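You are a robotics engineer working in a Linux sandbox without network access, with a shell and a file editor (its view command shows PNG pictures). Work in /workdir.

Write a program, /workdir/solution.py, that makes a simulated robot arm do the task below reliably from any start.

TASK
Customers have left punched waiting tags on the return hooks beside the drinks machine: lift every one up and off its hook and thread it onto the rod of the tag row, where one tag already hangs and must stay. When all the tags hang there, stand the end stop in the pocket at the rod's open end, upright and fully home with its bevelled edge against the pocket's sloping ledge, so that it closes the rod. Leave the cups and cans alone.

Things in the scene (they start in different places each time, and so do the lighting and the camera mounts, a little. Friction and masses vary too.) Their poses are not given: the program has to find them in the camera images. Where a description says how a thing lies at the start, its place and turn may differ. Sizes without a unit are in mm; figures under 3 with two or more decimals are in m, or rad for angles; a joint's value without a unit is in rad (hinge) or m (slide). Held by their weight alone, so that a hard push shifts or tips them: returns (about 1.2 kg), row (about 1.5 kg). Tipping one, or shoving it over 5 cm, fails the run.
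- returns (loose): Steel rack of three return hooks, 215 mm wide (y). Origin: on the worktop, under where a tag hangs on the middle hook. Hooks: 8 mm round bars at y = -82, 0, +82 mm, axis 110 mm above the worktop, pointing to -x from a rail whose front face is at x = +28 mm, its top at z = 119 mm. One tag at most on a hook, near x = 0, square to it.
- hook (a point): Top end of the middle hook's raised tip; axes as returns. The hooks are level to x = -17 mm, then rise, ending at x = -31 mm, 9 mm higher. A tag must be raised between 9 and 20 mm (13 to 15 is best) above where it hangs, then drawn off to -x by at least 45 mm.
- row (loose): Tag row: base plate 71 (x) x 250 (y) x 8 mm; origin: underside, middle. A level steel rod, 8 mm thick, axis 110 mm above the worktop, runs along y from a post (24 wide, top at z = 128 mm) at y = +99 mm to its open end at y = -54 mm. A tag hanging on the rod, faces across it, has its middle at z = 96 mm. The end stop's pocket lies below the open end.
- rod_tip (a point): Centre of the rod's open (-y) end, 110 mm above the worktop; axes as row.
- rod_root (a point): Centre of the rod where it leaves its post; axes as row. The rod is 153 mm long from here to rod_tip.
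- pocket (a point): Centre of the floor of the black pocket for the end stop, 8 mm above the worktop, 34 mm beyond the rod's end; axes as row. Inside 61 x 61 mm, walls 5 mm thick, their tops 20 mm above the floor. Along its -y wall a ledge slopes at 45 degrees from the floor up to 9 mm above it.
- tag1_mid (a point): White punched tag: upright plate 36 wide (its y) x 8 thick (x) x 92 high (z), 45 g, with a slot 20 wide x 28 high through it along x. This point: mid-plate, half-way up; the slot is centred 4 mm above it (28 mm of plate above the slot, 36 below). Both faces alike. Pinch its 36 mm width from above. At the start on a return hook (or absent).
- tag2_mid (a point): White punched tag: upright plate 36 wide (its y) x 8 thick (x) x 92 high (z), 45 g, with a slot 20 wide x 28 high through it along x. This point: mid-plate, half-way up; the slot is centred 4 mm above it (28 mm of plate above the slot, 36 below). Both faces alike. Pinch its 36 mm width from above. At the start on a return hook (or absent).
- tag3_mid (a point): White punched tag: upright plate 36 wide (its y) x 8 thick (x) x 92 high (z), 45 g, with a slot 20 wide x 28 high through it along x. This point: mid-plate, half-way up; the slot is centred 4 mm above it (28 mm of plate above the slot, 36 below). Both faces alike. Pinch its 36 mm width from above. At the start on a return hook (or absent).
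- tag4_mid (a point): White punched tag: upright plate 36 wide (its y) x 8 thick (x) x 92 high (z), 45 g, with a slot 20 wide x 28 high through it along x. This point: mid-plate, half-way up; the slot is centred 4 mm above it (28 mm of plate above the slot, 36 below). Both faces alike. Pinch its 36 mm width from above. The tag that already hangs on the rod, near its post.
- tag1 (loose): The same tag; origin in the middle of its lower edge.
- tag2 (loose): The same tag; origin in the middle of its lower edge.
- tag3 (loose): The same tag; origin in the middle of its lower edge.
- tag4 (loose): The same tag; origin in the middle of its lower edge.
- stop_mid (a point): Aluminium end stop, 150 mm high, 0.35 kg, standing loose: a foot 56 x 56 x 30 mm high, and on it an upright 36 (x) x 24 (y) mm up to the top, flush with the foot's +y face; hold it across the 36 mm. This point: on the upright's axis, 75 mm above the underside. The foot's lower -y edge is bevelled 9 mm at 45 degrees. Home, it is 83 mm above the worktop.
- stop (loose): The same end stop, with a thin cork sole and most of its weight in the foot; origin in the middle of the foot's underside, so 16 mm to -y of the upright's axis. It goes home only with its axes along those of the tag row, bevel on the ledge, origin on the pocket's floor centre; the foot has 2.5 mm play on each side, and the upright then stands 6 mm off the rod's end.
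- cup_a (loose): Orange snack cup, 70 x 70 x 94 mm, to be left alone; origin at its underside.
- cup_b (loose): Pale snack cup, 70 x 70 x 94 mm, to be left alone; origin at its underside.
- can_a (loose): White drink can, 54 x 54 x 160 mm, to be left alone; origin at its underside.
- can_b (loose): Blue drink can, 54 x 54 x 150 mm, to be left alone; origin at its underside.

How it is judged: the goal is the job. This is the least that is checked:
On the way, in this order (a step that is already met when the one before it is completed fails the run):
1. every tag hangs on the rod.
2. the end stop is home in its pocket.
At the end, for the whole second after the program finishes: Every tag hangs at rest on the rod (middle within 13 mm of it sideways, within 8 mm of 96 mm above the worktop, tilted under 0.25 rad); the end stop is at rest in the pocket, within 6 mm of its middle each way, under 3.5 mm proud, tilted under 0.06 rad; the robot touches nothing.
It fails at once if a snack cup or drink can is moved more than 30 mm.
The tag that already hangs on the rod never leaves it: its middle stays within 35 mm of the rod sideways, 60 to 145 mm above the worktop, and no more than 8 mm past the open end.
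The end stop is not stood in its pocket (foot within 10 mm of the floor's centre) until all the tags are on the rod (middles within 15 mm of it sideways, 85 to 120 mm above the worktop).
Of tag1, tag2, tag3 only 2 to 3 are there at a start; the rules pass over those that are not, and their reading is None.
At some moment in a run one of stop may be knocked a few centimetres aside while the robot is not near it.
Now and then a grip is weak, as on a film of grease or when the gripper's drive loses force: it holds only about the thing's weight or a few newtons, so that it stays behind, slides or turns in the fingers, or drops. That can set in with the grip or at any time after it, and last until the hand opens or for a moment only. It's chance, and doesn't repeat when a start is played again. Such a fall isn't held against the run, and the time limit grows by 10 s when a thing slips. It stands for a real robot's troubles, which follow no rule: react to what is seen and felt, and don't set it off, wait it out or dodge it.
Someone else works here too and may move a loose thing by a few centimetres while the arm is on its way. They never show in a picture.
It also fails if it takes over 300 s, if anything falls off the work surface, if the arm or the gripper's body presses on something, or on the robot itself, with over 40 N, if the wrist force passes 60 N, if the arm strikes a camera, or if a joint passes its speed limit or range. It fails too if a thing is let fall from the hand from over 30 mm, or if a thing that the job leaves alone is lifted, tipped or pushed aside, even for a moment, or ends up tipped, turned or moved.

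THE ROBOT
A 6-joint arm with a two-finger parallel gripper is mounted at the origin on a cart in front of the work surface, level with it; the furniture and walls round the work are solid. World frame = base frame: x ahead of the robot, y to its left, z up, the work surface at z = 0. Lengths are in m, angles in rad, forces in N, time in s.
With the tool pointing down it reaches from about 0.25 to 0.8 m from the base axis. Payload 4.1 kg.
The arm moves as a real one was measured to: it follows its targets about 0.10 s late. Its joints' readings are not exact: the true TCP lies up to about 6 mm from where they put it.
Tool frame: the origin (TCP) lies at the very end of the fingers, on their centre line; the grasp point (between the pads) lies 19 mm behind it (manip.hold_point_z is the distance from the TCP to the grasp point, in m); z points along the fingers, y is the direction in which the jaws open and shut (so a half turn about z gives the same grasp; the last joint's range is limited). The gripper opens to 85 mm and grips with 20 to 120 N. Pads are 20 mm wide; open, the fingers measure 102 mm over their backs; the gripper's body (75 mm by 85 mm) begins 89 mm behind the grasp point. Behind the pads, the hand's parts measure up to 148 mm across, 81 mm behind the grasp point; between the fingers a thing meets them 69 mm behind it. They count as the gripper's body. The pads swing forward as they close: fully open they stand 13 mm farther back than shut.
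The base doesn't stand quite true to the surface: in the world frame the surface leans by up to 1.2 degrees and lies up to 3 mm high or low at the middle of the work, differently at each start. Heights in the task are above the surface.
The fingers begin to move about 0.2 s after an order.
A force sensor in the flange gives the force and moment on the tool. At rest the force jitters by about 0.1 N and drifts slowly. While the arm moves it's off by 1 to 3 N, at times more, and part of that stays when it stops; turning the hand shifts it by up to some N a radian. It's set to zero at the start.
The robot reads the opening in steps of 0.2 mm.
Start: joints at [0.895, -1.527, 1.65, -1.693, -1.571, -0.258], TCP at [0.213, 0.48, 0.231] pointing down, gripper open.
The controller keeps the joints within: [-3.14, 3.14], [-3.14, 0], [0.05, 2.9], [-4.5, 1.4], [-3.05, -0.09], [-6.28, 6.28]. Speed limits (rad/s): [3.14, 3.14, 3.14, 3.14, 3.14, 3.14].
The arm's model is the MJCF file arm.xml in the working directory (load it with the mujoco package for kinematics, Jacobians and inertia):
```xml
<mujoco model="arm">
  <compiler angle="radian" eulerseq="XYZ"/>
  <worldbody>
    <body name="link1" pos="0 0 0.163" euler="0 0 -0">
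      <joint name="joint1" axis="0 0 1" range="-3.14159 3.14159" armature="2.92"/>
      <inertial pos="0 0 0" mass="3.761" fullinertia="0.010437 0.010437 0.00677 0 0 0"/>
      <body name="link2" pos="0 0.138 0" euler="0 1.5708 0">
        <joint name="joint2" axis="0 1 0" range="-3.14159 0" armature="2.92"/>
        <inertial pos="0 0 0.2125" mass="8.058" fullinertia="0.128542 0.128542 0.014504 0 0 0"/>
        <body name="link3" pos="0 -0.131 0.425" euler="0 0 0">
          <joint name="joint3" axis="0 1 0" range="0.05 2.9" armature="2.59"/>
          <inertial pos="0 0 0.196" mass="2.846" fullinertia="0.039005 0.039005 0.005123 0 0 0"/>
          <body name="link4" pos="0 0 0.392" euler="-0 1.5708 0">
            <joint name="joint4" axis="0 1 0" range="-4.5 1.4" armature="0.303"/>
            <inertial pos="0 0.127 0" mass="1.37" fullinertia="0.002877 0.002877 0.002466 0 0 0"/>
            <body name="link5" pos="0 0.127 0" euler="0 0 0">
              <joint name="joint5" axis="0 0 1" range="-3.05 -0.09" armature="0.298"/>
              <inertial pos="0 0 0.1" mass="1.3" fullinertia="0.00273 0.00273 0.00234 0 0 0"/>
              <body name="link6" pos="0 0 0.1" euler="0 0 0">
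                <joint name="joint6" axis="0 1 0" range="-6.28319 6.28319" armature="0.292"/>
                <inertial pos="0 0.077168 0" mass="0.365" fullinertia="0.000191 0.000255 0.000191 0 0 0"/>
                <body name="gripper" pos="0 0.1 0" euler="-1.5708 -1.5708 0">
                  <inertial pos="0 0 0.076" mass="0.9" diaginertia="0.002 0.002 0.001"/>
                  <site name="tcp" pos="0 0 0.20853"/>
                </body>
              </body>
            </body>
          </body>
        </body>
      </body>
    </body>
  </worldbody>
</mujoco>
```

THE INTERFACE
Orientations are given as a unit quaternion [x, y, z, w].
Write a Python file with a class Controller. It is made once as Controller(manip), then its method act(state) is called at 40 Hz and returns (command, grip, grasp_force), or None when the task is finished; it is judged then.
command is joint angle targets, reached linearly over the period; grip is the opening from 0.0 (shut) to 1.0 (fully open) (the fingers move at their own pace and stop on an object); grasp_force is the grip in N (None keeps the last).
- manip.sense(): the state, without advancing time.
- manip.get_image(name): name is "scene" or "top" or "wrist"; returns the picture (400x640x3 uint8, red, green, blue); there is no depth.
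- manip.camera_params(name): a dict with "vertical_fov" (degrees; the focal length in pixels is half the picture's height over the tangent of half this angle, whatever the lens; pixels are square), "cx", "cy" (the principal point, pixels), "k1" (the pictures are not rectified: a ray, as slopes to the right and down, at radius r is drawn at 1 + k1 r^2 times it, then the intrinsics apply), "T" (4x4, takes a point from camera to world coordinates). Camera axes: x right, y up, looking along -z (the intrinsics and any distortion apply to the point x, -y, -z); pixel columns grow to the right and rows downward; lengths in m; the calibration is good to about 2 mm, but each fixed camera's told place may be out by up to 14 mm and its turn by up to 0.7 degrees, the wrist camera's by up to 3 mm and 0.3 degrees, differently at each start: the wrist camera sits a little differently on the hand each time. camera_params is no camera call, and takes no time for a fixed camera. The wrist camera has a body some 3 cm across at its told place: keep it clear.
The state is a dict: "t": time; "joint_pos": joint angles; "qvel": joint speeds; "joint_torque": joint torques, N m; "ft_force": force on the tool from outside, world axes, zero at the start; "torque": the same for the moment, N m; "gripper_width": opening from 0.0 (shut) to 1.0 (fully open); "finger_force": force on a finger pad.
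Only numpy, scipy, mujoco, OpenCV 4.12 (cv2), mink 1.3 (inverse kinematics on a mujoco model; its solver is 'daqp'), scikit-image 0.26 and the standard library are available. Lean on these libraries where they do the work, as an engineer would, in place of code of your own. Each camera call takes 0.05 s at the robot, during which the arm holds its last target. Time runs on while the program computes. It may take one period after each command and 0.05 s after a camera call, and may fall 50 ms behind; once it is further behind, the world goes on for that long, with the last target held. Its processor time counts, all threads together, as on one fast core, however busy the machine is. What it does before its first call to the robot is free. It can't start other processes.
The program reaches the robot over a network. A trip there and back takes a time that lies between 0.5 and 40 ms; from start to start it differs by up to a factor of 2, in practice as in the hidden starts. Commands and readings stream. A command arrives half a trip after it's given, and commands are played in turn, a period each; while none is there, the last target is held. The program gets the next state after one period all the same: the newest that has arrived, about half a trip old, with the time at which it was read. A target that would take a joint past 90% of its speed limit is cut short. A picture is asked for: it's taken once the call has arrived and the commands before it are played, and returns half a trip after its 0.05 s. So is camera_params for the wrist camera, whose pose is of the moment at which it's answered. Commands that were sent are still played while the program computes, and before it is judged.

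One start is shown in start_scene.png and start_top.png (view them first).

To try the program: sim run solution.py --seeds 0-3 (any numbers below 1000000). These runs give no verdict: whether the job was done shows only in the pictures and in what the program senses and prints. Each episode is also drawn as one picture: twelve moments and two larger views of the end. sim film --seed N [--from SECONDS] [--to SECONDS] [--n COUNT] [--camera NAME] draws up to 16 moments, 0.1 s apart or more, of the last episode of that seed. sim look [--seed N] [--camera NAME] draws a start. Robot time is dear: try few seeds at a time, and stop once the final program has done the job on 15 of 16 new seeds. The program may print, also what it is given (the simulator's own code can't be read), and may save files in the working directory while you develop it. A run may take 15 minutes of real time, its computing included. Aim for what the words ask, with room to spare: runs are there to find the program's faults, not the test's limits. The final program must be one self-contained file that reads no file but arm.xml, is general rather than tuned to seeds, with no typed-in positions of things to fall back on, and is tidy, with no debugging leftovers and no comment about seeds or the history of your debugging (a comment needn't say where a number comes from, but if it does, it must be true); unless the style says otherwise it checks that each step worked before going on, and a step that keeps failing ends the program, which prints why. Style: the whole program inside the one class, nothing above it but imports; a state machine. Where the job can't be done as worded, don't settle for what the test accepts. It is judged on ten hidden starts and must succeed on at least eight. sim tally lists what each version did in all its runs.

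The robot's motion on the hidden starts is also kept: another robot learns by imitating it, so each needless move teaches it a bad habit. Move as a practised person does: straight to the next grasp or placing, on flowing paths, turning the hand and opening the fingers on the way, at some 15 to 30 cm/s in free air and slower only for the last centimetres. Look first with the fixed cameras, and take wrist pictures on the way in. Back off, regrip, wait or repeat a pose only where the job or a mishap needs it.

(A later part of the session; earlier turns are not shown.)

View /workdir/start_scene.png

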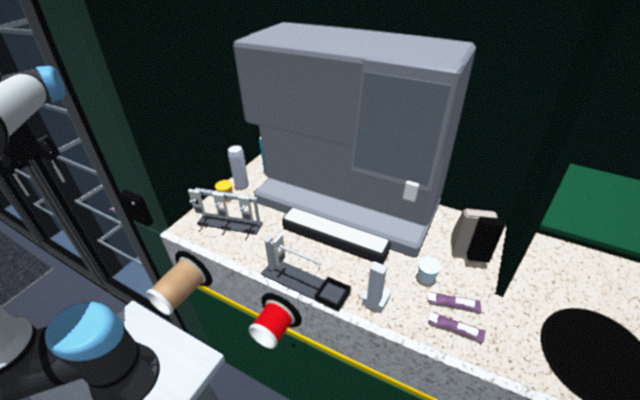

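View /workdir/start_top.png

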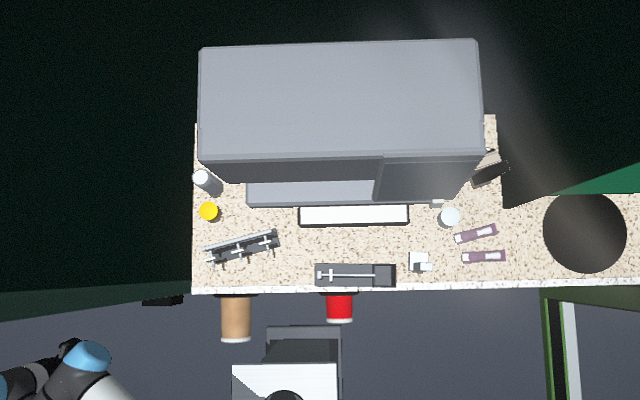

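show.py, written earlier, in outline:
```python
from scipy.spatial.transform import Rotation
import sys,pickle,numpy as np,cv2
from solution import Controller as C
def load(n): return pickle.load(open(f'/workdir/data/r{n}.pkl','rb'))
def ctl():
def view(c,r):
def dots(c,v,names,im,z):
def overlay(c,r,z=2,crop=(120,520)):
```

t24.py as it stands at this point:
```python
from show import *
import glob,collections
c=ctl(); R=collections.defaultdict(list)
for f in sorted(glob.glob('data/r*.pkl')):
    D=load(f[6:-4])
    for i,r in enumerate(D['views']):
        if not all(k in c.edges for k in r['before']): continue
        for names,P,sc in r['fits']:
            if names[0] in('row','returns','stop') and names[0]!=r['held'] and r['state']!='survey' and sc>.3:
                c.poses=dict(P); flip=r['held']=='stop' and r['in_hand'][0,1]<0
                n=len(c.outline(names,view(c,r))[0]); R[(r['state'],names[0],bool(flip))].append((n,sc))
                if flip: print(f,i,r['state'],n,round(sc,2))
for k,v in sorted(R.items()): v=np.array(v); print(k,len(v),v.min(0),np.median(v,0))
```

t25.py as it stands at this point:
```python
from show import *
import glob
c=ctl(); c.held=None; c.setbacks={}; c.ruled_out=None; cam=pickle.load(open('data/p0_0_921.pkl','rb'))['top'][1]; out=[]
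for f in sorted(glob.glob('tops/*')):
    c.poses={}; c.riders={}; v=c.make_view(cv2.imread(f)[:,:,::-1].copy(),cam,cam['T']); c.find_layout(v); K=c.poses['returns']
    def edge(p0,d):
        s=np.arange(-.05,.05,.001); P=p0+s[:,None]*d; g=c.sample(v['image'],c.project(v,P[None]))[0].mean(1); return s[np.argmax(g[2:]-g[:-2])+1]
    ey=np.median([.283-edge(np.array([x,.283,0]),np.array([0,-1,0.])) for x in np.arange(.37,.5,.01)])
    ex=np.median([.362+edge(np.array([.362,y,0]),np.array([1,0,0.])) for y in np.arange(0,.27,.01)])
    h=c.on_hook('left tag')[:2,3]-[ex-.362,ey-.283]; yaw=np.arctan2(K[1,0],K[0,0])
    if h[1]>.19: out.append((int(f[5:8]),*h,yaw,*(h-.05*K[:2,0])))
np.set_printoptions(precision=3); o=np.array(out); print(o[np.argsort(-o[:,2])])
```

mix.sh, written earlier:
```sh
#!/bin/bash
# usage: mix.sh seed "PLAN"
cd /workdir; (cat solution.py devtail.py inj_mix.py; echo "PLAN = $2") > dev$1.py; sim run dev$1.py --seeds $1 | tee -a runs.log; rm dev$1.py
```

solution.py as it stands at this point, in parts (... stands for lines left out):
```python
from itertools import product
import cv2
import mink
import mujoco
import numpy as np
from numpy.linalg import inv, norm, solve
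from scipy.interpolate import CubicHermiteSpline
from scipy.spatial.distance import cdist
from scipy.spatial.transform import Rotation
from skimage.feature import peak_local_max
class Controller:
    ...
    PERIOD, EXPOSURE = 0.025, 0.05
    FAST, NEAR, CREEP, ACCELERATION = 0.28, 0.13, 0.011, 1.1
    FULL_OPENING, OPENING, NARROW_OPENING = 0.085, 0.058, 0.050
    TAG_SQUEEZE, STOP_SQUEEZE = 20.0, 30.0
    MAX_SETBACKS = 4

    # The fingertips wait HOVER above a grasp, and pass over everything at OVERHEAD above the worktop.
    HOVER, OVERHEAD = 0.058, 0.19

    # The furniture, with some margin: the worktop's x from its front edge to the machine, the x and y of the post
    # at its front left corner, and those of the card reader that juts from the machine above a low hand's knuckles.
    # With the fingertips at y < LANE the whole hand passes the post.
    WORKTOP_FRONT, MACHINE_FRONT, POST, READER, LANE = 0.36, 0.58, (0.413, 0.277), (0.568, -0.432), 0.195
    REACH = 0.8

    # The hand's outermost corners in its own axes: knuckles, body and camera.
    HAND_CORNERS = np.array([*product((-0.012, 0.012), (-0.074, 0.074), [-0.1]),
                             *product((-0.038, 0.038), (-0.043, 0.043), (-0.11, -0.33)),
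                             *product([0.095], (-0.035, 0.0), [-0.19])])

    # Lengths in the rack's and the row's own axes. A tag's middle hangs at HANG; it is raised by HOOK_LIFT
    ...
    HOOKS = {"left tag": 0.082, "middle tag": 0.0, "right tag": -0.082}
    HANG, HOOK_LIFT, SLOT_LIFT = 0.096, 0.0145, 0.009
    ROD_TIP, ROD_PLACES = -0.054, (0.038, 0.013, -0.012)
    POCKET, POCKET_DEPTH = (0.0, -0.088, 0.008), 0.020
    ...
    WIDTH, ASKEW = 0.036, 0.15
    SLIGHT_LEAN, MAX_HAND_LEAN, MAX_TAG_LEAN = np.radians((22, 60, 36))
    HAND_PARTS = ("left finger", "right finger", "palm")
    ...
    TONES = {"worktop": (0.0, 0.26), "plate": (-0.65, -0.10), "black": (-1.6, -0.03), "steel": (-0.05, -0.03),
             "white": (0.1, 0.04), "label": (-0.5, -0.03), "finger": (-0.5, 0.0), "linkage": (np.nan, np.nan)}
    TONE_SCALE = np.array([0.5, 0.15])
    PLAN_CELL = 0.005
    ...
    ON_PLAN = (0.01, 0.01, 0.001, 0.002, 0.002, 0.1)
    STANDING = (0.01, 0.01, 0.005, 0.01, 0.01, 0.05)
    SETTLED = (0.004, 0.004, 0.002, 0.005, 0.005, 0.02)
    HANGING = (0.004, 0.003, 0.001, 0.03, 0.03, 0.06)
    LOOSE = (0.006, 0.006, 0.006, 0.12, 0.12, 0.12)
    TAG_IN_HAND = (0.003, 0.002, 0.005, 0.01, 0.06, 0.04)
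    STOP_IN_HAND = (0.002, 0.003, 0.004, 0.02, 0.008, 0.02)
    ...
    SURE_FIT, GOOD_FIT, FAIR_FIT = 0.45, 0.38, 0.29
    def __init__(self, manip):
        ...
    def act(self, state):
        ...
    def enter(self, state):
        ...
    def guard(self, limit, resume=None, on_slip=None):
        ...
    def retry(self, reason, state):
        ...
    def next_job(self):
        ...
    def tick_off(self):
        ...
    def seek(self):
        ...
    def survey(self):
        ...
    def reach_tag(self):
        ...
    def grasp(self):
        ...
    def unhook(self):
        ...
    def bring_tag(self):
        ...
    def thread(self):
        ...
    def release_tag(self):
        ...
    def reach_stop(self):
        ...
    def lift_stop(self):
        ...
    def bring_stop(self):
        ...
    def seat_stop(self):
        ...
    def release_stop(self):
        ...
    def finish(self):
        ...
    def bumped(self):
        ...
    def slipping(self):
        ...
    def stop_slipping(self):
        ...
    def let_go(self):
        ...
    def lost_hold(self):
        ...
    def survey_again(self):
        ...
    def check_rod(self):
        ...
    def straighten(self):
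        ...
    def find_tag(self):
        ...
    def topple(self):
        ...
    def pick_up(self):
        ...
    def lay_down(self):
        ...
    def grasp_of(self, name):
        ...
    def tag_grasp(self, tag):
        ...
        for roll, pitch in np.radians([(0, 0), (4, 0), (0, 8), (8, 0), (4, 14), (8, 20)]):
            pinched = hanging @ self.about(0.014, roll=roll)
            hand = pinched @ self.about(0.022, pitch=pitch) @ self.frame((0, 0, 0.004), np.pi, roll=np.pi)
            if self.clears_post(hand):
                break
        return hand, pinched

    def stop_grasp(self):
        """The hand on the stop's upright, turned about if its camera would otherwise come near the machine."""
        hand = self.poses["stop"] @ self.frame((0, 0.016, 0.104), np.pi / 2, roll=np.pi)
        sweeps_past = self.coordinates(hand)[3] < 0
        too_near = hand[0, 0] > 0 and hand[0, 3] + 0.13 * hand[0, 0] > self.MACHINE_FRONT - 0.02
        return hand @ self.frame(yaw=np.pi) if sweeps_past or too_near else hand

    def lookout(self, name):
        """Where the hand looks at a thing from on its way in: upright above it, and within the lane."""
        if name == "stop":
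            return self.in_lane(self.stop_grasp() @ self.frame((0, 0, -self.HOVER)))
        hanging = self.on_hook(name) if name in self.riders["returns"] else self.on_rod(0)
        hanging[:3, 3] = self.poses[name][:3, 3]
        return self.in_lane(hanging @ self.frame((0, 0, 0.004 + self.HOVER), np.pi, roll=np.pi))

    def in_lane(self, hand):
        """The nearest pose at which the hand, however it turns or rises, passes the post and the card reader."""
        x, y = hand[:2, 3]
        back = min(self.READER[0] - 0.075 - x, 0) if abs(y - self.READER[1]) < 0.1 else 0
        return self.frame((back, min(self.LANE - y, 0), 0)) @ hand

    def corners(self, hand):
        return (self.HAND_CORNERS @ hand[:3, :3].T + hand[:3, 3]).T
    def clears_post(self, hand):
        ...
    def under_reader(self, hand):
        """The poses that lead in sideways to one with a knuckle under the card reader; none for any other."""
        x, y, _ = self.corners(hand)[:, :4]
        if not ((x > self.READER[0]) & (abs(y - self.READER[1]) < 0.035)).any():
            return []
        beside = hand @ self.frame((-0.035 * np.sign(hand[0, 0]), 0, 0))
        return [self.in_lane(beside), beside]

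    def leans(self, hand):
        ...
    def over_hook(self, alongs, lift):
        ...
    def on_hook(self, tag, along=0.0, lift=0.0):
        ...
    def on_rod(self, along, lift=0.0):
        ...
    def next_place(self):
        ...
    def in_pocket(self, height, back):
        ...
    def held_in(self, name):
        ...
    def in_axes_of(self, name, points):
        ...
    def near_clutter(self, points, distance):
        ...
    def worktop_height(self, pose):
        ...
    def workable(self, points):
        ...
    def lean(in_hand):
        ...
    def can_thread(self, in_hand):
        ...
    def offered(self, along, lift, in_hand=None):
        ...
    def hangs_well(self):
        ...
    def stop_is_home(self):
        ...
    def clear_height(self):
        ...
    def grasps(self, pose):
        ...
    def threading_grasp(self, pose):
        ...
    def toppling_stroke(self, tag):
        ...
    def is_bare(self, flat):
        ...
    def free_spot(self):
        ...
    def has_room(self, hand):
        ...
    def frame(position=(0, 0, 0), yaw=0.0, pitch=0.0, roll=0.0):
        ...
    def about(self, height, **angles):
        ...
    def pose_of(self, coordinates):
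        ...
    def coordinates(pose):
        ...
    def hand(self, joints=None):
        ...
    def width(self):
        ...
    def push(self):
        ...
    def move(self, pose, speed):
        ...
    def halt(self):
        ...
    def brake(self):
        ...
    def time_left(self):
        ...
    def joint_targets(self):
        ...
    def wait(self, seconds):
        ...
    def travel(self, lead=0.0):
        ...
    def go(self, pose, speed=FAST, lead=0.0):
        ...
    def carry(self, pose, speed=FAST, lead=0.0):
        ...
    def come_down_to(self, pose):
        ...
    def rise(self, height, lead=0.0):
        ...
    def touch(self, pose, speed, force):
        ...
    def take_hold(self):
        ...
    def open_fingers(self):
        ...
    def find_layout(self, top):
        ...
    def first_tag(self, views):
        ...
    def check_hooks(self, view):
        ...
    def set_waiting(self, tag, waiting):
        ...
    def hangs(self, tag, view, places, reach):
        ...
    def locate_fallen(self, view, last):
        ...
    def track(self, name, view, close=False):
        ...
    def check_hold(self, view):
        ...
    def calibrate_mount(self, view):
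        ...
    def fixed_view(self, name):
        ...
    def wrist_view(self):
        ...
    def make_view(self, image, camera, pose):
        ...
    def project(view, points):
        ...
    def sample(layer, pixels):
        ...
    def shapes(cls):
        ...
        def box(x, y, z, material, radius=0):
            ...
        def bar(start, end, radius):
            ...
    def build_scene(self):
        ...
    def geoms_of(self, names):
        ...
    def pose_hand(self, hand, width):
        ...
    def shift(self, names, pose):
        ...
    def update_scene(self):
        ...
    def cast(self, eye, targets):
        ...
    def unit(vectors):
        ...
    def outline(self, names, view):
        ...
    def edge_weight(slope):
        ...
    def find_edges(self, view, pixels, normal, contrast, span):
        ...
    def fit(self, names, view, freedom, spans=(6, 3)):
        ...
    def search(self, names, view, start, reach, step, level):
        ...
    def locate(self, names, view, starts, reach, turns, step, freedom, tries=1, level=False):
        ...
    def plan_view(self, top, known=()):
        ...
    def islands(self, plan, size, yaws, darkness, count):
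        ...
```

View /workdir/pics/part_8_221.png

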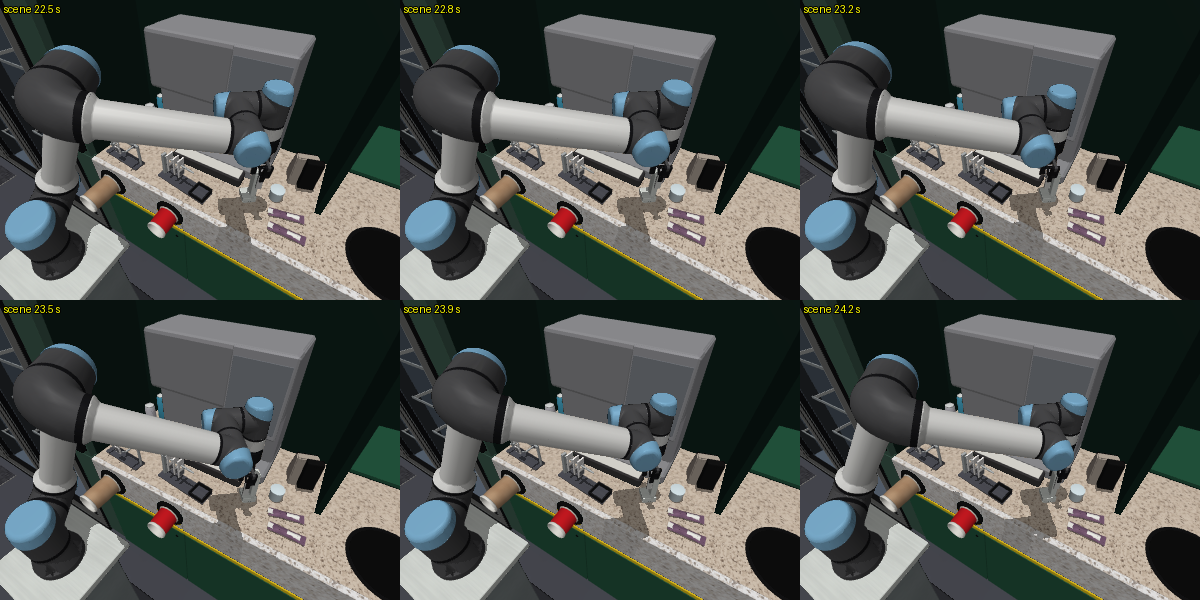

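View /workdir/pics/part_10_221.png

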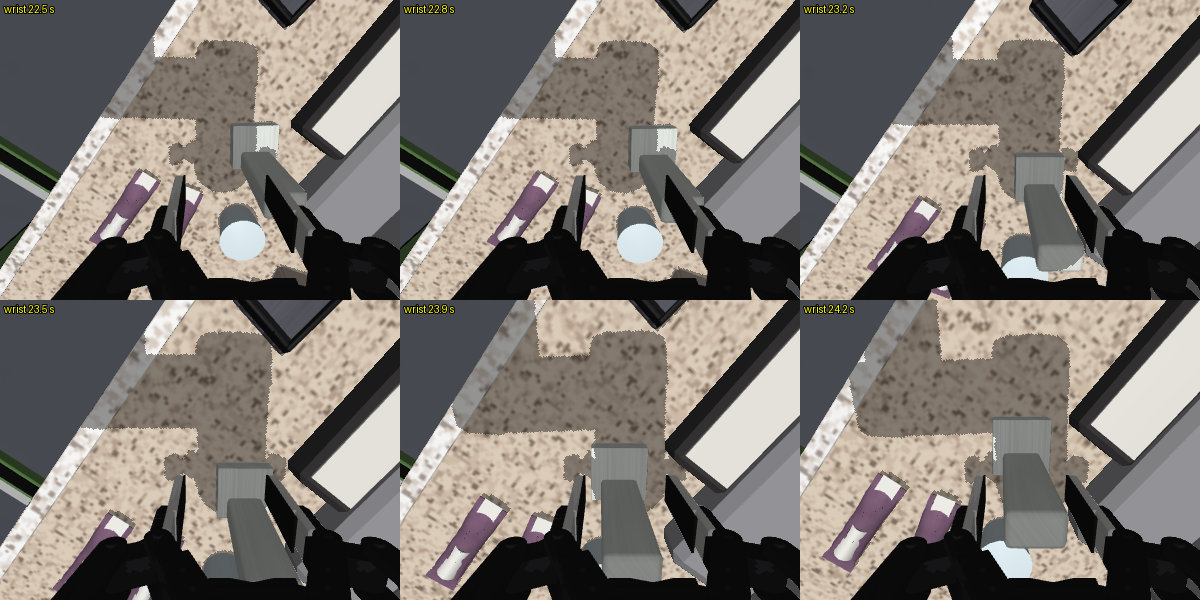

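```bash
cd /workdir && grep -h "stopped at" runs.log | cut -c1-200; cat > t24.py <<'E'
from show import *
import glob
c=ctl()
# farthest x reached without contact by knuckles / body in all recorded runs, by y and z band
H=c.HAND_CORNERS
rows=[]
for f in sorted(glob.glob('data/r*.pkl')):
    D=load(f[6:-4])
    for st,out,name,lim,push in D['log'][::2]:
        P=c.hand(st['joint_pos'])
        K=np.array([[0,-.072,-.1],[0,.072,-.1]])@P[:3,:3].T+P[:3,3]
        for k in K: rows.append((0,*k,np.linalg.norm(push),int(f[6:-4])))
        for b in (-.11,-.17,-.25):
            k=P[:3,3]+P[:3,2]*b+[.04,0,0]; rows.append((1,*k,np.linalg.norm(push),int(f[6:-4])))
        k=(P@[.08,-.02,-.19,1])[:3]+[.015,0,0]; rows.append((2,*k,np.linalg.norm(push),int(f[6:-4])))
R=np.array(rows)
for z0,z1 in ((0,.2),(.2,.23),(.23,.26),(.26,.3),(.3,.6)):
    print('z',z0,z1,end=': ')
    for y0 in np.arange(-.55,.3,.1):
        m=(R[:,3]>z0)&(R[:,3]<=z1)&(R[:,2]>y0)&(R[:,2]<=y0+.1)
        print('%.2f:%.3f'%(y0,R[m,1].max() if m.any() else 0),end=' ')
    print()
L=pickle.load(open('layouts.pkl','rb'))
for s,(p,_) in L.items():
    for n,pt in (('pocket',[0,-.088,0,1]),('place',[0,.038,0,1])):
        q=p['row']@pt
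        if q[0]>.505: print(s,n,q[:2].round(3))
E
python3 t24.py
```

```bash
cd /workdir && sim look --seed 221 --camera scene
```

```text
seed 28: stopped at 23.53 s: the force at the wrist passed 60 N (23.53 s, 0.61 s of it while the program computed)
seed 28: stopped at 16.67 s: the force at the wrist passed 60 N (16.67 s, 0.76 s of it while the program computed)
seed 32: stopped at 30.51 s: the arm or the gripper's body pressed on something with over 40 N (arm wrist2 on coffee_machine_1_c1) (30.51 s, 4.44 s of it while the program computed)
seed 228: stopped at 2.18 s: the arm or the gripper's body pressed on something with over 40 N (gripper body on trim_4_c0) (2.18 s, 0.23 s of it while the program computed)
seed 221: stopped at 24.18 s: the arm or the gripper's body pressed on something with over 40 N (gripper body on coffee_machine_1_c5) (24.18 s, 0.94 s of it while the program computed)
seed 221: stopped at 24.22 s: the arm or the gripper's body pressed on something with over 40 N (gripper body/arm wrist3 on coffee_machine_1_c5) (24.22 s, 0.91 s of it while the program computed)
z 0 0.2: -0.55:0.481 -0.45:0.543 -0.35:0.542 -0.25:0.585 -0.15:0.592 -0.05:0.586 0.05:0.630 0.15:0.578 0.25:0.543 
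z 0.2 0.23: -0.55:0.594 -0.45:0.580 -0.35:0.604 -0.25:0.586 -0.15:0.592 -0.05:0.612 0.05:0.630 0.15:0.630 0.25:0.602 
z 0.23 0.26: -0.55:0.594 -0.45:0.571 -0.35:0.604 -0.25:0.587 -0.15:0.592 -0.05:0.611 0.05:0.631 0.15:0.631 0.25:0.602 
z 0.26 0.3: -0.55:0.595 -0.45:0.572 -0.35:0.603 -0.25:0.587 -0.15:0.604 -0.05:0.617 0.05:0.631 0.15:0.631 0.25:0.601 
z 0.3 0.6: -0.55:0.594 -0.45:0.593 -0.35:0.603 -0.25:0.588 -0.15:0.604 -0.05:0.629 0.05:0.631 0.15:0.615 0.25:0.564 
152 place [0.51 0.18]
157 pocket [0.51 0.06]
165 place [0.51 0.19]
170 pocket [0.53 0.05]
170 place [0.55 0.17]
180 pocket [0.54 0.03]
180 place [0.52 0.16]
193 place [0.51 0.17]
212 pocket [0.54 0.03]
212 place [0.54 0.15]
```

```text
picture: /workdir/pics/look_151.png
```

```bash
cd /workdir && cat >> t24.py <<'E'
print()
for pid in np.unique(R[:,5]):
    m=(R[:,5]==pid)&(R[:,1]>.578)&(R[:,3]>.2)&(R[:,2]<-.02)
    if m.any():
        Q=R[m]
        for k in (0,1,2):
            q=Q[Q[:,0]==k]
            if len(q): print(int(pid),'knuckle body camera'.split()[k],'max',np.round(q[q[:,1].argmax(),1:5]*[1000,1000,1000,1]),'y',(q[:,2].min()*1000).round(),(q[:,2].max()*1000).round(),'z',(q[:,3].min()*1000).round(),(q[:,3].max()*1000).round(),'F',q[:,4].max().round(1))
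E
python3 t24.py | tail -30
```

View /workdir/pics/look_151.png

```text
z 0 0.2: -0.55:0.481 -0.45:0.543 -0.35:0.542 -0.25:0.585 -0.15:0.592 -0.05:0.586 0.05:0.630 0.15:0.578 0.25:0.543 
z 0.2 0.23: -0.55:0.594 -0.45:0.580 -0.35:0.604 -0.25:0.586 -0.15:0.592 -0.05:0.612 0.05:0.630 0.15:0.630 0.25:0.602 
z 0.23 0.26: -0.55:0.594 -0.45:0.571 -0.35:0.604 -0.25:0.587 -0.15:0.592 -0.05:0.611 0.05:0.631 0.15:0.631 0.25:0.602 
z 0.26 0.3: -0.55:0.595 -0.45:0.572 -0.35:0.603 -0.25:0.587 -0.15:0.604 -0.05:0.617 0.05:0.631 0.15:0.631 0.25:0.601 
z 0.3 0.6: -0.55:0.594 -0.45:0.593 -0.35:0.603 -0.25:0.588 -0.15:0.604 -0.05:0.629 0.05:0.631 0.15:0.615 0.25:0.564 
152 place [0.51 0.18]
157 pocket [0.51 0.06]
165 place [0.51 0.19]
170 pocket [0.53 0.05]
170 place [0.55 0.17]
180 pocket [0.54 0.03]
180 place [0.52 0.16]
193 place [0.51 0.17]
212 pocket [0.54 0.03]
212 place [0.54 0.15]

4630 knuckle max [ 592. -113.  273.    2.] y -113.0 -62.0 z 201.0 294.0 F 3.9
4630 body max [582. -24. 398.   2.] y -24.0 -24.0 z 398.0 398.0 F 2.0
4937 knuckle max [608. -28. 378.   1.] y -105.0 -28.0 z 277.0 378.0 F 2.8
4937 body max [580. -25. 388.   2.] y -25.0 -25.0 z 388.0 528.0 F 1.8
6416 knuckle max [609. -24. 273.   2.] y -192.0 -23.0 z 269.0 379.0 F 2.9
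6416 body max [581. -24. 424.   2.] y -53.0 -24.0 z 284.0 424.0 F 2.5
6420 knuckle max [ 604. -258.  229.    6.] y -478.0 -253.0 z 203.0 382.0 F 11.7
6920 knuckle max [ 585. -238.  320.    1.] y -243.0 -93.0 z 209.0 325.0 F 6.5
6921 knuckle max [ 595. -476.  264.    1.] y -476.0 -274.0 z 203.0 380.0 F 5.7
6927 knuckle max [ 587. -152.  283.    2.] y -253.0 -93.0 z 200.0 283.0 F 2.2
7260 knuckle max [ 593. -476.  244.    1.] y -477.0 -278.0 z 201.0 378.0 F 5.3
7261 knuckle max [ 585. -462.  224.    1.] y -463.0 -444.0 z 201.0 225.0 F 5.9
```

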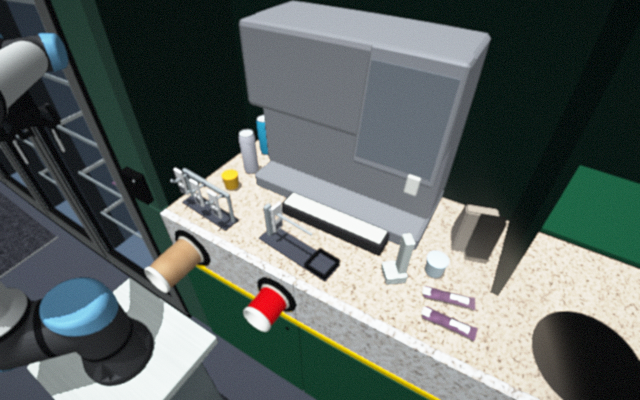

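```bash
cd /workdir && python3 - <<'E'
s=open('solution.py').read()
def rep(a,b):
    global s
    assert s.count(a)==1,(s.count(a),a)
    s=s.replace(a,b)
rep('''    # The furniture, with some margin: the worktop's x from its front edge to the machine, the x and y of the post
    # at its front left corner, and those of the card reader that juts from the machine above a low hand's knuckles.
    # With the fingertips at y < LANE the whole hand passes the post.
    WORKTOP_FRONT, MACHINE_FRONT, POST, READER, LANE = 0.36, 0.58, (0.413, 0.277), (0.568, -0.432), 0.195
    REACH = 0.8
''','''    # The furniture, with some margin: the worktop's x from its front edge to the machine, and the x and y of the
    # post at its front left corner. With the fingertips at y < LANE the whole hand passes that post. The machine's
    # card reader juts out above a low hand's knuckles; the hand's axis must keep READER_BERTH from its middle.
    WORKTOP_FRONT, MACHINE_FRONT, POST, LANE = 0.36, 0.58, (0.413, 0.277), 0.195
    READER, READER_BERTH = (0.595, -0.432), 0.068
    REACH = 0.8
''')
a=s.index("    def stop_grasp(self):"); b=s.index("    def lookout(self")
s=s[:a]+'''    def stop_grasp(self):
        """The hand on the stop's upright, the way round that needs less turning and keeps the camera off the machine.

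        The hand leans away from the card reader if it must.
        """
        def awkwardness(grip):
            hand, placing = self.poses["stop"] @ grip, self.poses["row"] @ grip
            turns = np.diff([self.goal[3], self.coordinates(hand)[3], self.coordinates(placing)[3]])
            return abs(turns).sum() + 100 * max(self.corners(hand)[0, -2:].max() + 0.045 - self.MACHINE_FRONT, 0)

        grips = [self.frame((0, 0.016, 0.104), yaw, roll=np.pi) for yaw in (np.pi / 2, -np.pi / 2)]
        hand = self.poses["stop"] @ min(grips, key=awkwardness)
        to_reader = self.READER - hand[:2, 3]
        if norm(to_reader) < self.READER_BERTH:
            return hand @ self.about(-0.015, pitch=0.18 * np.sign(to_reader @ hand[:2, 0]))
        return hand

'''+s[b:]
rep("back = min(self.READER[0] - 0.075 - x, 0) if","back = min(self.READER[0] - 0.1 - x, 0) if")
rep('''        """The poses that lead in sideways to one with a knuckle under the card reader; none for any other."""
        x, y, _ = self.corners(hand)[:, :4]
        if not ((x > self.READER[0]) & (abs(y - self.READER[1]) < 0.035)).any():
            return []
''','''        """The poses that lead in sideways to one from which the knuckles could not rise past the card reader."""
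        if norm(hand[:2, 3] + np.outer((-0.035, 0, 0.035), hand[:2, 1]) - self.READER, axis=1).min() > self.READER_BERTH:
            return []
''')
open('solution.py','w').write(s)
E
awk 'length>120{print FILENAME": "FNR}' solution.py; for s in 221 165 212; do ./mix.sh $s "[]" > o$s & done; wait; for s in 221 165 212; do grep -v "  v[0-9]* \|INJECT\|tag$" o$s | cut -c1-200; done
```

```text
solution.py: 563
seed 221: ran (38.83 s, 1.26 s of it while the program computed)
  peaks (forces smoothed over 0.04 s; joint_speed as a share of its limit): {'wrist_N': 24.38, 'joint_speed': 0.8}; upsets: ['stop was moved 17 mm at 14.8 s']
  printed:
    0.03 >> survey None
    6.0 s, right tag: it is slipping on the hook
    8.9 s, right tag: it is slipping on the hook
    26.91 >> reach_stop stop
    28.45 >> grasp stop
    30.52 >> lift_stop stop
    30.98 >> bring_stop stop
    31.02 >> bumped stop
    31.4 s, stop: it bumped into something
    31.38 >> bring_stop stop
    33.88 >> seat_stop stop
    36.10 >> release_stop stop
    36.57 >> finish stop
    Done at 37.2 s: 2 tags threaded and the stop is home.
    saved /workdir/data/r7483.pkl
seed 221 drawn, picture: /workdir/pics/film_73_221.png
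1 run
seed 165: ran (39.37 s, 0.68 s of it while the program computed)
  peaks (forces smoothed over 0.04 s; joint_speed as a share of its limit): {'wrist_N': 15.34, 'joint_speed': 0.8}
  printed:
    0.03 >> survey None
    25.98 >> reach_stop stop
    28.66 >> grasp stop
    30.38 >> lift_stop stop
    30.82 >> bring_stop stop
    34.48 >> seat_stop stop
    36.67 >> release_stop stop
    37.13 >> finish stop
    Done at 37.8 s: 3 tags threaded and the stop is home.
    saved /workdir/data/r7490.pkl
seed 165 drawn, picture: /workdir/pics/film_74_165.png
1 run
seed 212: ran (43.91 s, 0.54 s of it while the program computed)
  peaks (forces smoothed over 0.04 s; joint_speed as a share of its limit): {'wrist_N': 15.62, 'joint_speed': 0.73}
  printed:
    0.02 >> survey None
    27.80 >> reach_stop stop
    30.26 >> grasp stop
    31.68 >> lift_stop stop
    32.3 s, stop: it slipped as it was lifted
    32.27 >> let_go stop
    33.07 >> reach_stop stop
    33.52 >> grasp stop
    34.95 >> lift_stop stop
    35.38 >> bring_stop stop
    39.08 >> seat_stop stop
    41.22 >> release_stop stop
    41.67 >> finish stop
    Done at 42.4 s: 3 tags threaded and the stop is home.
    saved /workdir/data/r7486.pkl
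seed 212 drawn, picture: /workdir/pics/film_75_212.png
1 run
```

```bash
cd /workdir && cat > t25.py <<'E'
from show import *
c=ctl(); D=load(sys.argv[1]); t0,t1=map(float,sys.argv[2:4]); k=int(sys.argv[4]) if len(sys.argv)>4 else 2
for st,out,name,lim,push in D['log'][::k]:
    if t0<st['t']<t1:
        P=c.hand(st['joint_pos']); q=c.coordinates(P)
        print('%.2f %-12s'%(st['t'],name),(q[:3]*1000).round(1),q[3:].round(2),'w %.1f'%(st['gripper_width']*85),'ff %.0f'%st['finger_force'],np.round(st['ft_force'],1),np.round(st['torque'],2))
E
python3 t25.py 7483 28.4 32.6; python3 show.py 7483 | sed -n 12,75p
```

```text
28.48 grasp        [ 494.8 -463.5  165.6] [2.21 0.02 3.14] w 58.0 ff 0 [2.3 0.7 0.4] [-0.04  0.07 -0.04]
28.52 grasp        [ 494.9 -463.8  165.6] [2.22 0.02 3.14] w 58.0 ff 0 [2.2 1.3 0.3] [-0.03  0.07 -0.04]
28.57 grasp        [ 494.9 -463.8  165.7] [2.22 0.02 3.14] w 58.0 ff 0 [2.3 0.9 0.3] [-0.04  0.05 -0.04]
28.62 grasp        [ 494.9 -463.3  165.5] [2.22 0.02 3.14] w 58.0 ff 0 [ 2.6 -0.   0.4] [-0.15  0.03 -0.04]
28.68 grasp        [ 494.7 -461.6  164.9] [2.22 0.03 3.14] w 58.0 ff 0 [ 2.8 -1.   0.8] [-0.21  0.01 -0.04]
28.73 grasp        [ 494.2 -457.9  163.6] [2.22 0.05 3.14] w 58.0 ff 0 [ 2.6 -2.1  0.6] [-0.19  0.03 -0.03]
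28.77 grasp        [ 493.4 -451.9  161.6] [2.22 0.07 3.14] w 58.0 ff 0 [ 2.5 -1.1  0.8] [-0.09  0.08 -0.04]
28.82 grasp        [ 492.4 -444.3  159.1] [2.23 0.1  3.15] w 58.0 ff 0 [ 0.7 -0.9  1. ] [ 0.09  0.13 -0.04]
28.88 grasp        [ 491.2 -436.2  156.6] [2.23 0.13 3.15] w 58.0 ff 0 [2.  1.1 0.6] [ 0.25  0.2  -0.04]
28.93 grasp        [ 490.2 -429.   154.4] [2.24 0.15 3.15] w 58.0 ff 0 [ 0.9  3.3 -0.3] [ 0.4   0.28 -0.03]
28.98 grasp        [ 489.5 -423.7  152.5] [2.24 0.17 3.15] w 58.0 ff 0 [1.7 2.6 0.7] [ 0.48  0.3  -0.02]
29.02 grasp        [ 489.3 -420.9  150.2] [2.24 0.18 3.15] w 58.0 ff 0 [2.  1.9 1.6] [ 0.44  0.3  -0.03]
29.07 grasp        [ 489.5 -420.2  146.6] [2.24 0.19 3.15] w 58.0 ff 0 [1.7 1.  1.8] [ 0.34  0.26 -0.04]
29.12 grasp        [ 490.  -420.7  141.3] [2.24 0.19 3.15] w 58.0 ff 0 [1.6 0.9 2.1] [ 0.29  0.25 -0.03]
29.18 grasp        [ 490.6 -421.5  135.3] [2.24 0.19 3.15] w 58.0 ff 0 [3.1 0.9 1.9] [ 0.26  0.24 -0.05]
29.23 grasp        [ 491.3 -422.5  128.9] [2.24 0.19 3.15] w 58.0 ff 0 [2.  1.1 1.4] [ 0.26  0.25 -0.06]
29.27 grasp        [ 491.9 -423.5  122.5] [2.24 0.19 3.15] w 58.0 ff 0 [1.6 1.1 0.7] [ 0.26  0.24 -0.04]
29.32 grasp        [ 492.6 -424.5  116. ] [2.24 0.19 3.15] w 58.0 ff 0 [2.7 0.7 1.5] [ 0.26  0.24 -0.04]
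29.38 grasp        [ 493.3 -425.6  109.7] [2.24 0.19 3.15] w 58.0 ff 0 [2.3 0.5 0.9] [ 0.26  0.23 -0.04]
29.43 grasp        [ 493.9 -426.5  103.6] [2.24 0.19 3.15] w 58.0 ff 0 [ 2.5  0.7 -0.2] [ 0.25  0.25 -0.05]
29.48 grasp        [ 494.5 -427.1   98.7] [2.24 0.19 3.15] w 58.0 ff 0 [2.4 0.3 0.3] [ 0.26  0.28 -0.05]
29.52 grasp        [ 495.6 -427.4   95.8] [2.24 0.19 3.15] w 58.0 ff 0 [1.8 0.4 0.2] [ 0.26  0.36 -0.06]
29.57 grasp        [ 498.1 -427.7   94.6] [2.24 0.19 3.15] w 58.0 ff 0 [ 0.9  0.7 -0.3] [ 0.25  0.37 -0.06]
29.62 grasp        [ 502.7 -427.9   94.4] [2.24 0.19 3.15] w 58.0 ff 0 [ 0.8  1.3 -0.8] [ 0.24  0.31 -0.06]
29.68 grasp        [ 508.5 -428.    94.4] [2.24 0.19 3.15] w 58.0 ff 0 [2.2 1.1 0.5] [ 0.24  0.27 -0.03]
29.73 grasp        [ 514.7 -428.    94.4] [2.24 0.19 3.15] w 58.0 ff 0 [3.  0.6 0.4] [ 0.24  0.22 -0.04]
29.77 grasp        [ 520.9 -428.    94.4] [2.24 0.19 3.15] w 58.0 ff 0 [2.9 2.3 0.7] [ 0.25  0.15 -0.04]
29.82 grasp        [ 525.9 -428.    94.4] [2.24 0.19 3.15] w 58.0 ff 0 [3.4 0.9 0.6] [ 0.3   0.12 -0.02]
29.88 grasp        [ 529.4 -428.5   94.4] [2.24 0.19 3.15] w 58.0 ff 0 [ 2.3  1.2 -0.4] [ 0.35  0.19 -0.03]
29.93 grasp        [ 532.3 -430.4   94.9] [2.24 0.19 3.15] w 58.0 ff 0 [ 2.2  2.1 -0.7] [ 0.37  0.24 -0.04]
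29.98 grasp        [ 535.5 -433.8   95.8] [2.24 0.19 3.15] w 58.0 ff 0 [ 1.7  0.6 -0. ] [ 0.32  0.26 -0.03]
30.02 grasp        [ 539.1 -438.3   96.9] [2.24 0.19 3.15] w 58.0 ff 0 [1.7 2.4 0.2] [ 0.26  0.24 -0.04]
30.07 grasp        [ 542.9 -443.1   98.1] [2.24 0.19 3.15] w 58.0 ff 0 [2.1 1.1 0.4] [ 0.23  0.23 -0.03]
30.12 grasp        [ 546.6 -447.8   99.3] [2.24 0.19 3.15] w 58.0 ff 0 [2.8 0.2 0.6] [ 0.19  0.17 -0.03]
30.18 grasp        [ 549.5 -451.5  100.2] [2.24 0.19 3.15] w 58.0 ff 0 [ 2.8 -0.9  0.5] [ 0.14  0.14 -0.03]
30.23 grasp        [ 551.1 -453.6  100.7] [2.24 0.19 3.15] w 58.0 ff 0 [2.7 0.3 1. ] [ 0.15  0.16 -0.04]
30.27 grasp        [ 551.8 -454.5  100.8] [2.24 0.19 3.15] w 58.0 ff 0 [2.1 0.9 0.6] [ 0.21  0.2  -0.05]
30.32 grasp        [ 552.1 -454.7  100.9] [2.24 0.19 3.15] w 54.5 ff 0 [1.9 1.  0.3] [ 0.23  0.22 -0.05]
30.38 grasp        [ 552.1 -454.8  100.9] [2.24 0.19 3.15] w 47.1 ff 0 [1.8 1.2 0.2] [ 0.23  0.22 -0.05]
30.43 grasp        [ 552.2 -454.8  101. ] [2.24 0.19 3.15] w 39.8 ff 0 [1.7 1.1 0.1] [ 0.24  0.23 -0.05]
30.48 grasp        [ 552.2 -455.   101.2] [2.24 0.19 3.15] w 35.2 ff 32 [1.1 0.9 0.5] [ 0.09  0.41 -0.07]
30.52 lift_stop    [ 552.2 -455.   101.2] [2.24 0.19 3.15] w 35.2 ff 32 [1.4 0.6 1.2] [ 0.06  0.33 -0.08]
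30.57 lift_stop    [ 552.1 -455.   101.1] [2.24 0.19 3.15] w 35.2 ff 32 [1.5 0.6 1.3] [ 0.05  0.32 -0.06]
30.62 lift_stop    [ 552.2 -455.   101.2] [2.24 0.19 3.15] w 35.2 ff 32 [1.6 0.4 1.1] [ 0.06  0.31 -0.07]
30.68 lift_stop    [ 552.1 -454.8  101.3] [2.24 0.19 3.15] w 35.2 ff 31 [ 2.4  1.  -3.7] [ 0.29  0.23 -0.05]
30.73 lift_stop    [ 551.9 -454.5  102.3] [2.24 0.19 3.15] w 35.2 ff 31 [ 1.5  0.8 -5.2] [ 0.4   0.35 -0.04]
30.77 lift_stop    [ 551.9 -454.3  105.5] [2.24 0.19 3.15] w 35.2 ff 31 [ 2.   1.7 -6.2] [ 0.39  0.36 -0.04]
30.82 lift_stop    [ 551.9 -454.3  110.6] [2.24 0.19 3.15] w 35.2 ff 31 [ 1.7  1.2 -4.1] [ 0.37  0.33 -0.05]
30.88 bring_stop   [ 552.1 -454.4  116.4] [2.24 0.19 3.15] w 35.2 ff 31 [ 1.7  0.5 -1.5] [ 0.33  0.31 -0.05]
31.02 bumped       [ 551.  -452.6  121.3] [2.24 0.18 3.15] w 35.2 ff 33 [ -4.8  11.4 -20.6] [2.4  2.67 0.63]
31.07 bumped       [ 551.  -452.5  121.5] [2.24 0.18 3.15] w 35.2 ff 33 [ -3.8  11.6 -20.3] [2.34 2.48 0.63]
31.12 bumped       [ 550.9 -452.3  121.3] [2.24 0.18 3.15] w 35.2 ff 33 [ -0.6   6.4 -10.1] [1.43 1.28 0.32]
31.18 bumped       [ 550.8 -452.1  121. ] [2.24 0.18 3.15] w 35.2 ff 33 [ 2.4  0.1 -3.5] [ 0.25  0.23 -0.03]
31.23 bumped       [ 550.2 -451.3  120.8] [2.24 0.18 3.15] w 35.2 ff 33 [ 2.1  0.1 -3.7] [ 0.35  0.34 -0.04]
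31.27 bumped       [ 549.8 -450.5  120.8] [2.24 0.18 3.15] w 35.2 ff 33 [ 2.4  0.9 -3.8] [ 0.41  0.34 -0.04]
31.32 bumped       [ 549.5 -450.2  120.8] [2.24 0.18 3.15] w 35.2 ff 33 [ 2.3  0.5 -3.1] [ 0.37  0.32 -0.04]
31.38 bring_stop   [ 549.5 -450.1  120.8] [2.24 0.18 3.15] w 35.2 ff 33 [ 2.4  0.6 -3.1] [ 0.35  0.3  -0.06]
31.43 bring_stop   [ 549.4 -450.1  120.8] [2.24 0.18 3.15] w 35.2 ff 33 [ 2.4  0.6 -2.8] [ 0.34  0.31 -0.04]
31.48 bring_stop   [ 549.4 -450.1  120.8] [2.24 0.18 3.15] w 35.2 ff 33 [ 2.5  0.6 -3. ] [ 0.32  0.3  -0.05]
31.52 bring_stop   [ 549.2 -449.8  120.8] [2.24 0.18 3.15] w 35.2 ff 33 [ 3.1 -0.2 -2.9] [ 0.23  0.21 -0.04]
31.57 bring_stop   [ 548.2 -448.7  120.5] [2.24 0.18 3.15] w 35.2 ff 33 [ 3.3 -0.8 -3.3] [ 0.12  0.13 -0.04]
31.62 bring_stop   [ 546.1 -446.   119.8] [2.24 0.18 3.15] w 35.2 ff 33 [ 2.8 -0.3 -3.7] [ 0.14  0.17 -0.03]
31.68 bring_stop   [ 542.9 -442.   118.9] [2.24 0.18 3.15] w 35.2 ff 33 [ 3.8 -0.2 -2.6] [ 0.26  0.25 -0.04]
31.73 bring_stop   [ 539.2 -437.3  117.7] [2.24 0.18 3.15] w 35.2 ff 33 [ 2.4  0.4 -3. ] [ 0.31  0.28 -0.03]
31.77 bring_stop   [ 535.4 -432.5  116.6] [2.24 0.18 3.15] w 35.2 ff 33 [ 2.   1.  -2.7] [ 0.4   0.35 -0.05]
31.82 bring_stop   [ 531.9 -428.2  115.7] [2.24 0.18 3.15] w 35.2 ff 33 [ 1.6  1.7 -3.1] [ 0.51  0.37 -0.04]
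31.88 bring_stop   [ 528.9 -425.2  115. ] [2.24 0.18 3.15] w 35.2 ff 33 [ 2.6  1.  -3.7] [ 0.56  0.24 -0.01]
31.93 bring_stop   [ 525.3 -423.8  114.7] [2.24 0.18 3.15] w 35.2 ff 33 [ 3.1  0.6 -3.5] [ 0.46  0.13 -0.02]
31.98 bring_stop   [ 520.4 -423.3  114.6] [2.24 0.18 3.15] w 35.2 ff 33 [ 2.5  0.3 -3.6] [ 0.37  0.17 -0.03]
32.02 bring_stop   [ 514.6 -423.1  114.5] [2.24 0.18 3.15] w 35.2 ff 33 [ 2.5 -0.5 -2.7] [ 0.34  0.26 -0.05]
32.08 bring_stop   [ 508.3 -423.2  114.5] [2.24 0.18 3.15] w 35.2 ff 33 [ 2.6  0.9 -3.1] [ 0.34  0.36 -0.06]
32.12 bring_stop   [ 502.5 -423.1  114.5] [2.24 0.18 3.15] w 35.2 ff 33 [ 2.   1.4 -3.9] [ 0.33  0.5  -0.07]
32.17 bring_stop   [ 498.2 -423.1  115.1] [2.24 0.18 3.15] w 35.2 ff 33 [ 1.8  0.9 -4.6] [ 0.35  0.58 -0.08]
32.23 bring_stop   [ 495.9 -423.   117.1] [2.24 0.18 3.15] w 35.2 ff 33 [ 1.9  0.2 -4.2] [ 0.34  0.48 -0.08]
32.27 bring_stop   [ 495.  -422.9  121.2] [2.24 0.18 3.15] w 35.2 ff 33 [ 2.   1.5 -5.3] [ 0.35  0.39 -0.07]
32.33 bring_stop   [ 494.6 -422.6  127.6] [2.25 0.18 3.15] w 35.2 ff 33 [ 3.   0.9 -3.4] [ 0.29  0.32 -0.05]
32.38 bring_stop   [ 494.4 -421.6  135.4] [2.26 0.18 3.15] w 35.2 ff 33 [ 2.6 -1.4 -2.3] [ 0.24  0.25 -0.04]
32.42 bring_stop   [ 494.1 -419.7  143.5] [2.29 0.18 3.15] w 35.2 ff 33 [ 2.2 -0.7 -1.9] [ 0.18  0.23 -0.04]
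32.48 bring_stop   [ 493.4 -416.8  150.5] [2.33 0.18 3.15] w 35.2 ff 33 [ 3.1 -1.3 -1.6] [ 0.16  0.24 -0.06]
32.52 bring_stop   [ 492.4 -412.6  155.1] [2.39 0.18 3.15] w 35.2 ff 33 [ 2.7  0.3 -1.3] [ 0.18  0.26 -0.05]
32.58 bring_stop   [ 491.1 -407.4  157.5] [2.46 0.18 3.15] w 35.2 ff 33 [ 3.7  1.3 -2.6] [ 0.18  0.32 -0.05]
0.05    v1 right tag score 0.35 returns [-5.8 -82.4 96.0] [-0.9 0.7 0.1] 4 ms
0.57    v2 left finger score 0.52 hand [2.1 42.7 16.1] [-0.0 0.0 180.0] 12 ms
1.67 >> reach_tag left tag
2.98    v3 returns score 0.46 world [434.7 151.9 -6.1] [-5.6 -0.9 -0.7] 28 ms
2.98    v3 left tag score 0.32 returns [2.3 83.0 96.1] [0.4 0.1 0.2] 4 ms
2.98    v3 left tag score 0.32 returns [2.3 83.0 96.1] [0.4 0.1 0.2] 28 ms
2.98    v3 middle tag score 0.30 returns [-2.3 0.2 96.0] [0.4 -0.1 -0.1] 4 ms
2.98    v3 middle tag score 0.30 returns [-2.3 0.2 96.0] [0.4 -0.1 -0.1] 28 ms
2.98    v3 right tag score 0.44 returns [-4.4 -82.4 95.9] [-0.1 0.1 -0.6] 4 ms
2.98 >> reach_tag right tag
4.03    v4 returns score 0.43 world [433.8 152.0 -5.6] [-5.5 -1.2 -0.8] 31 ms
4.03    v4 left tag score 0.39 returns [2.6 82.3 96.0] [-0.2 0.5 0.8] 8 ms
4.03    v4 middle tag score 0.45 returns [-2.1 0.2 95.9] [0.3 0.2 0.7] 8 ms
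4.03    v4 right tag score 0.36 returns [-3.8 -81.9 95.9] [-0.5 0.2 0.1] 4 ms
4.03    v4 right tag score 0.36 returns [-3.8 -81.9 95.9] [-0.5 0.2 0.1] 28 ms
4.03 >> grasp right tag
5.11 >> unhook right tag
5.56    v5 right tag score 0.43 hand [-0.2 -0.1 -4.4] [-179.7 0.4 0.3] 4 ms
5.56    v5 right tag score 0.47 hand [0.3 0.1 -3.3] [-179.9 0.1 0.4] 23 ms
5.56    v5 right tag score 0.47 hand [0.3 0.1 -3.3] [-179.9 0.1 0.4] 76 ms
5.95 >> let_go right tag
6.83 >> reach_tag right tag
7.09    v6 returns score 0.49 world [433.9 152.5 -5.7] [-5.5 -1.2 -0.7] 34 ms
7.09    v6 left tag score 0.38 returns [2.6 82.3 96.0] [-0.1 0.5 0.7] 4 ms
7.09    v6 middle tag score 0.47 returns [-1.9 0.4 95.9] [0.4 0.1 0.8] 7 ms
7.09    v6 right tag score 0.37 returns [-4.1 -82.0 96.0] [0.1 0.2 1.7] 4 ms
7.09    v6 right tag score 0.37 returns [-4.1 -82.0 96.0] [0.1 0.2 1.7] 28 ms
7.09 >> grasp right tag
8.18 >> unhook right tag
8.62    v7 right tag score 0.25 hand [0.5 -0.0 -6.2] [-179.9 1.6 0.0] 4 ms
8.62    v7 right tag score 0.43 hand [1.6 0.2 -15.3] [179.8 0.1 0.4] 20 ms
8.62    v7 right tag score 0.43 hand [1.0 0.0 -16.9] [-180.0 0.3 0.3] 72 ms
8.88 >> let_go right tag
9.70 >> reach_tag right tag
9.97    v8 returns score 0.49 world [433.8 152.4 -5.4] [-5.5 -1.2 -0.7] 31 ms
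9.97    v8 left tag score 0.40 returns [2.6 82.1 96.0] [-0.1 0.5 0.7] 4 ms
9.97    v8 middle tag score 0.47 returns [-2.0 0.3 95.9] [0.3 0.1 0.7] 5 ms
9.97    v8 right tag score 0.38 returns [-3.8 -81.8 95.9] [0.1 0.1 -0.3] 6 ms
9.97 >> grasp right tag
11.03 >> unhook right tag
11.47    v9 right tag score 0.43 hand [0.5 -0.1 -3.2] [-179.5 -0.1 0.0] 6 ms
11.47    v9 right tag score 0.43 hand [0.7 -0.1 -2.7] [-179.6 -0.1 0.0] 22 ms
11.47    v9 right tag score 0.46 hand [0.5 0.1 -3.4] [-179.6 0.2 0.3] 72 ms
11.98 >> bring_tag right tag
14.01    v10 row score 0.52 world [461.0 -186.1 -3.7] [-7.1 0.0 -1.0] 31 ms
14.01    v10 right tag score 0.49 hand [0.4 -0.1 -3.2] [-179.8 0.0 0.1] 4 ms
14.01    v10 right tag score 0.50 hand [-0.6 -0.2 -5.7] [-179.5 0.9 0.1] 24 ms
14.89 >> thread right tag
15.01    v11 row score 0.54 world [460.9 -184.8 -3.9] [-6.9 0.2 -1.1] 11 ms
15.01    v11 right tag score 0.51 hand [0.4 -0.1 -3.3] [-179.6 0.1 0.1] 4 ms
15.01    v11 right tag score 0.51 hand [0.4 -0.1 -3.3] [-179.6 0.1 0.1] 20 ms
15.98 >> release_tag right tag
16.45    v12 right tag score 0.40 row [0.3 36.9 96.3] [-90.2 0.4 0.5] 9 ms
16.88 >> reach_tag left tag
18.57    v13 returns score 0.52 world [434.4 152.0 -5.3] [-5.6 -1.0 -0.8] 32 ms
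18.57    v13 left tag score 0.36 returns [2.4 82.7 96.1] [0.7 -0.0 0.4] 4 ms
18.57    v13 left tag score 0.36 returns [2.4 82.7 96.1] [0.7 -0.0 0.4] 32 ms
18.57    v13 middle tag score 0.33 returns [-2.1 0.1 96.0] [0.4 -0.0 0.0] 4 ms
18.57    v13 middle tag score 0.33 returns [-2.1 0.1 96.0] [0.4 -0.0 0.0] 28 ms
18.57 >> grasp left tag
20.07 >> unhook left tag
20.80    v14 left tag score 0.29 hand [0.1 0.2 -4.4] [179.8 0.4 0.0] 4 ms
20.80    v14 left tag score 0.29 hand [0.1 0.2 -4.4] [179.8 0.4 0.0] 20 ms
20.80    v14 left tag score 0.29 hand [0.1 0.2 -4.4] [179.8 0.4 0.0] 72 ms
```

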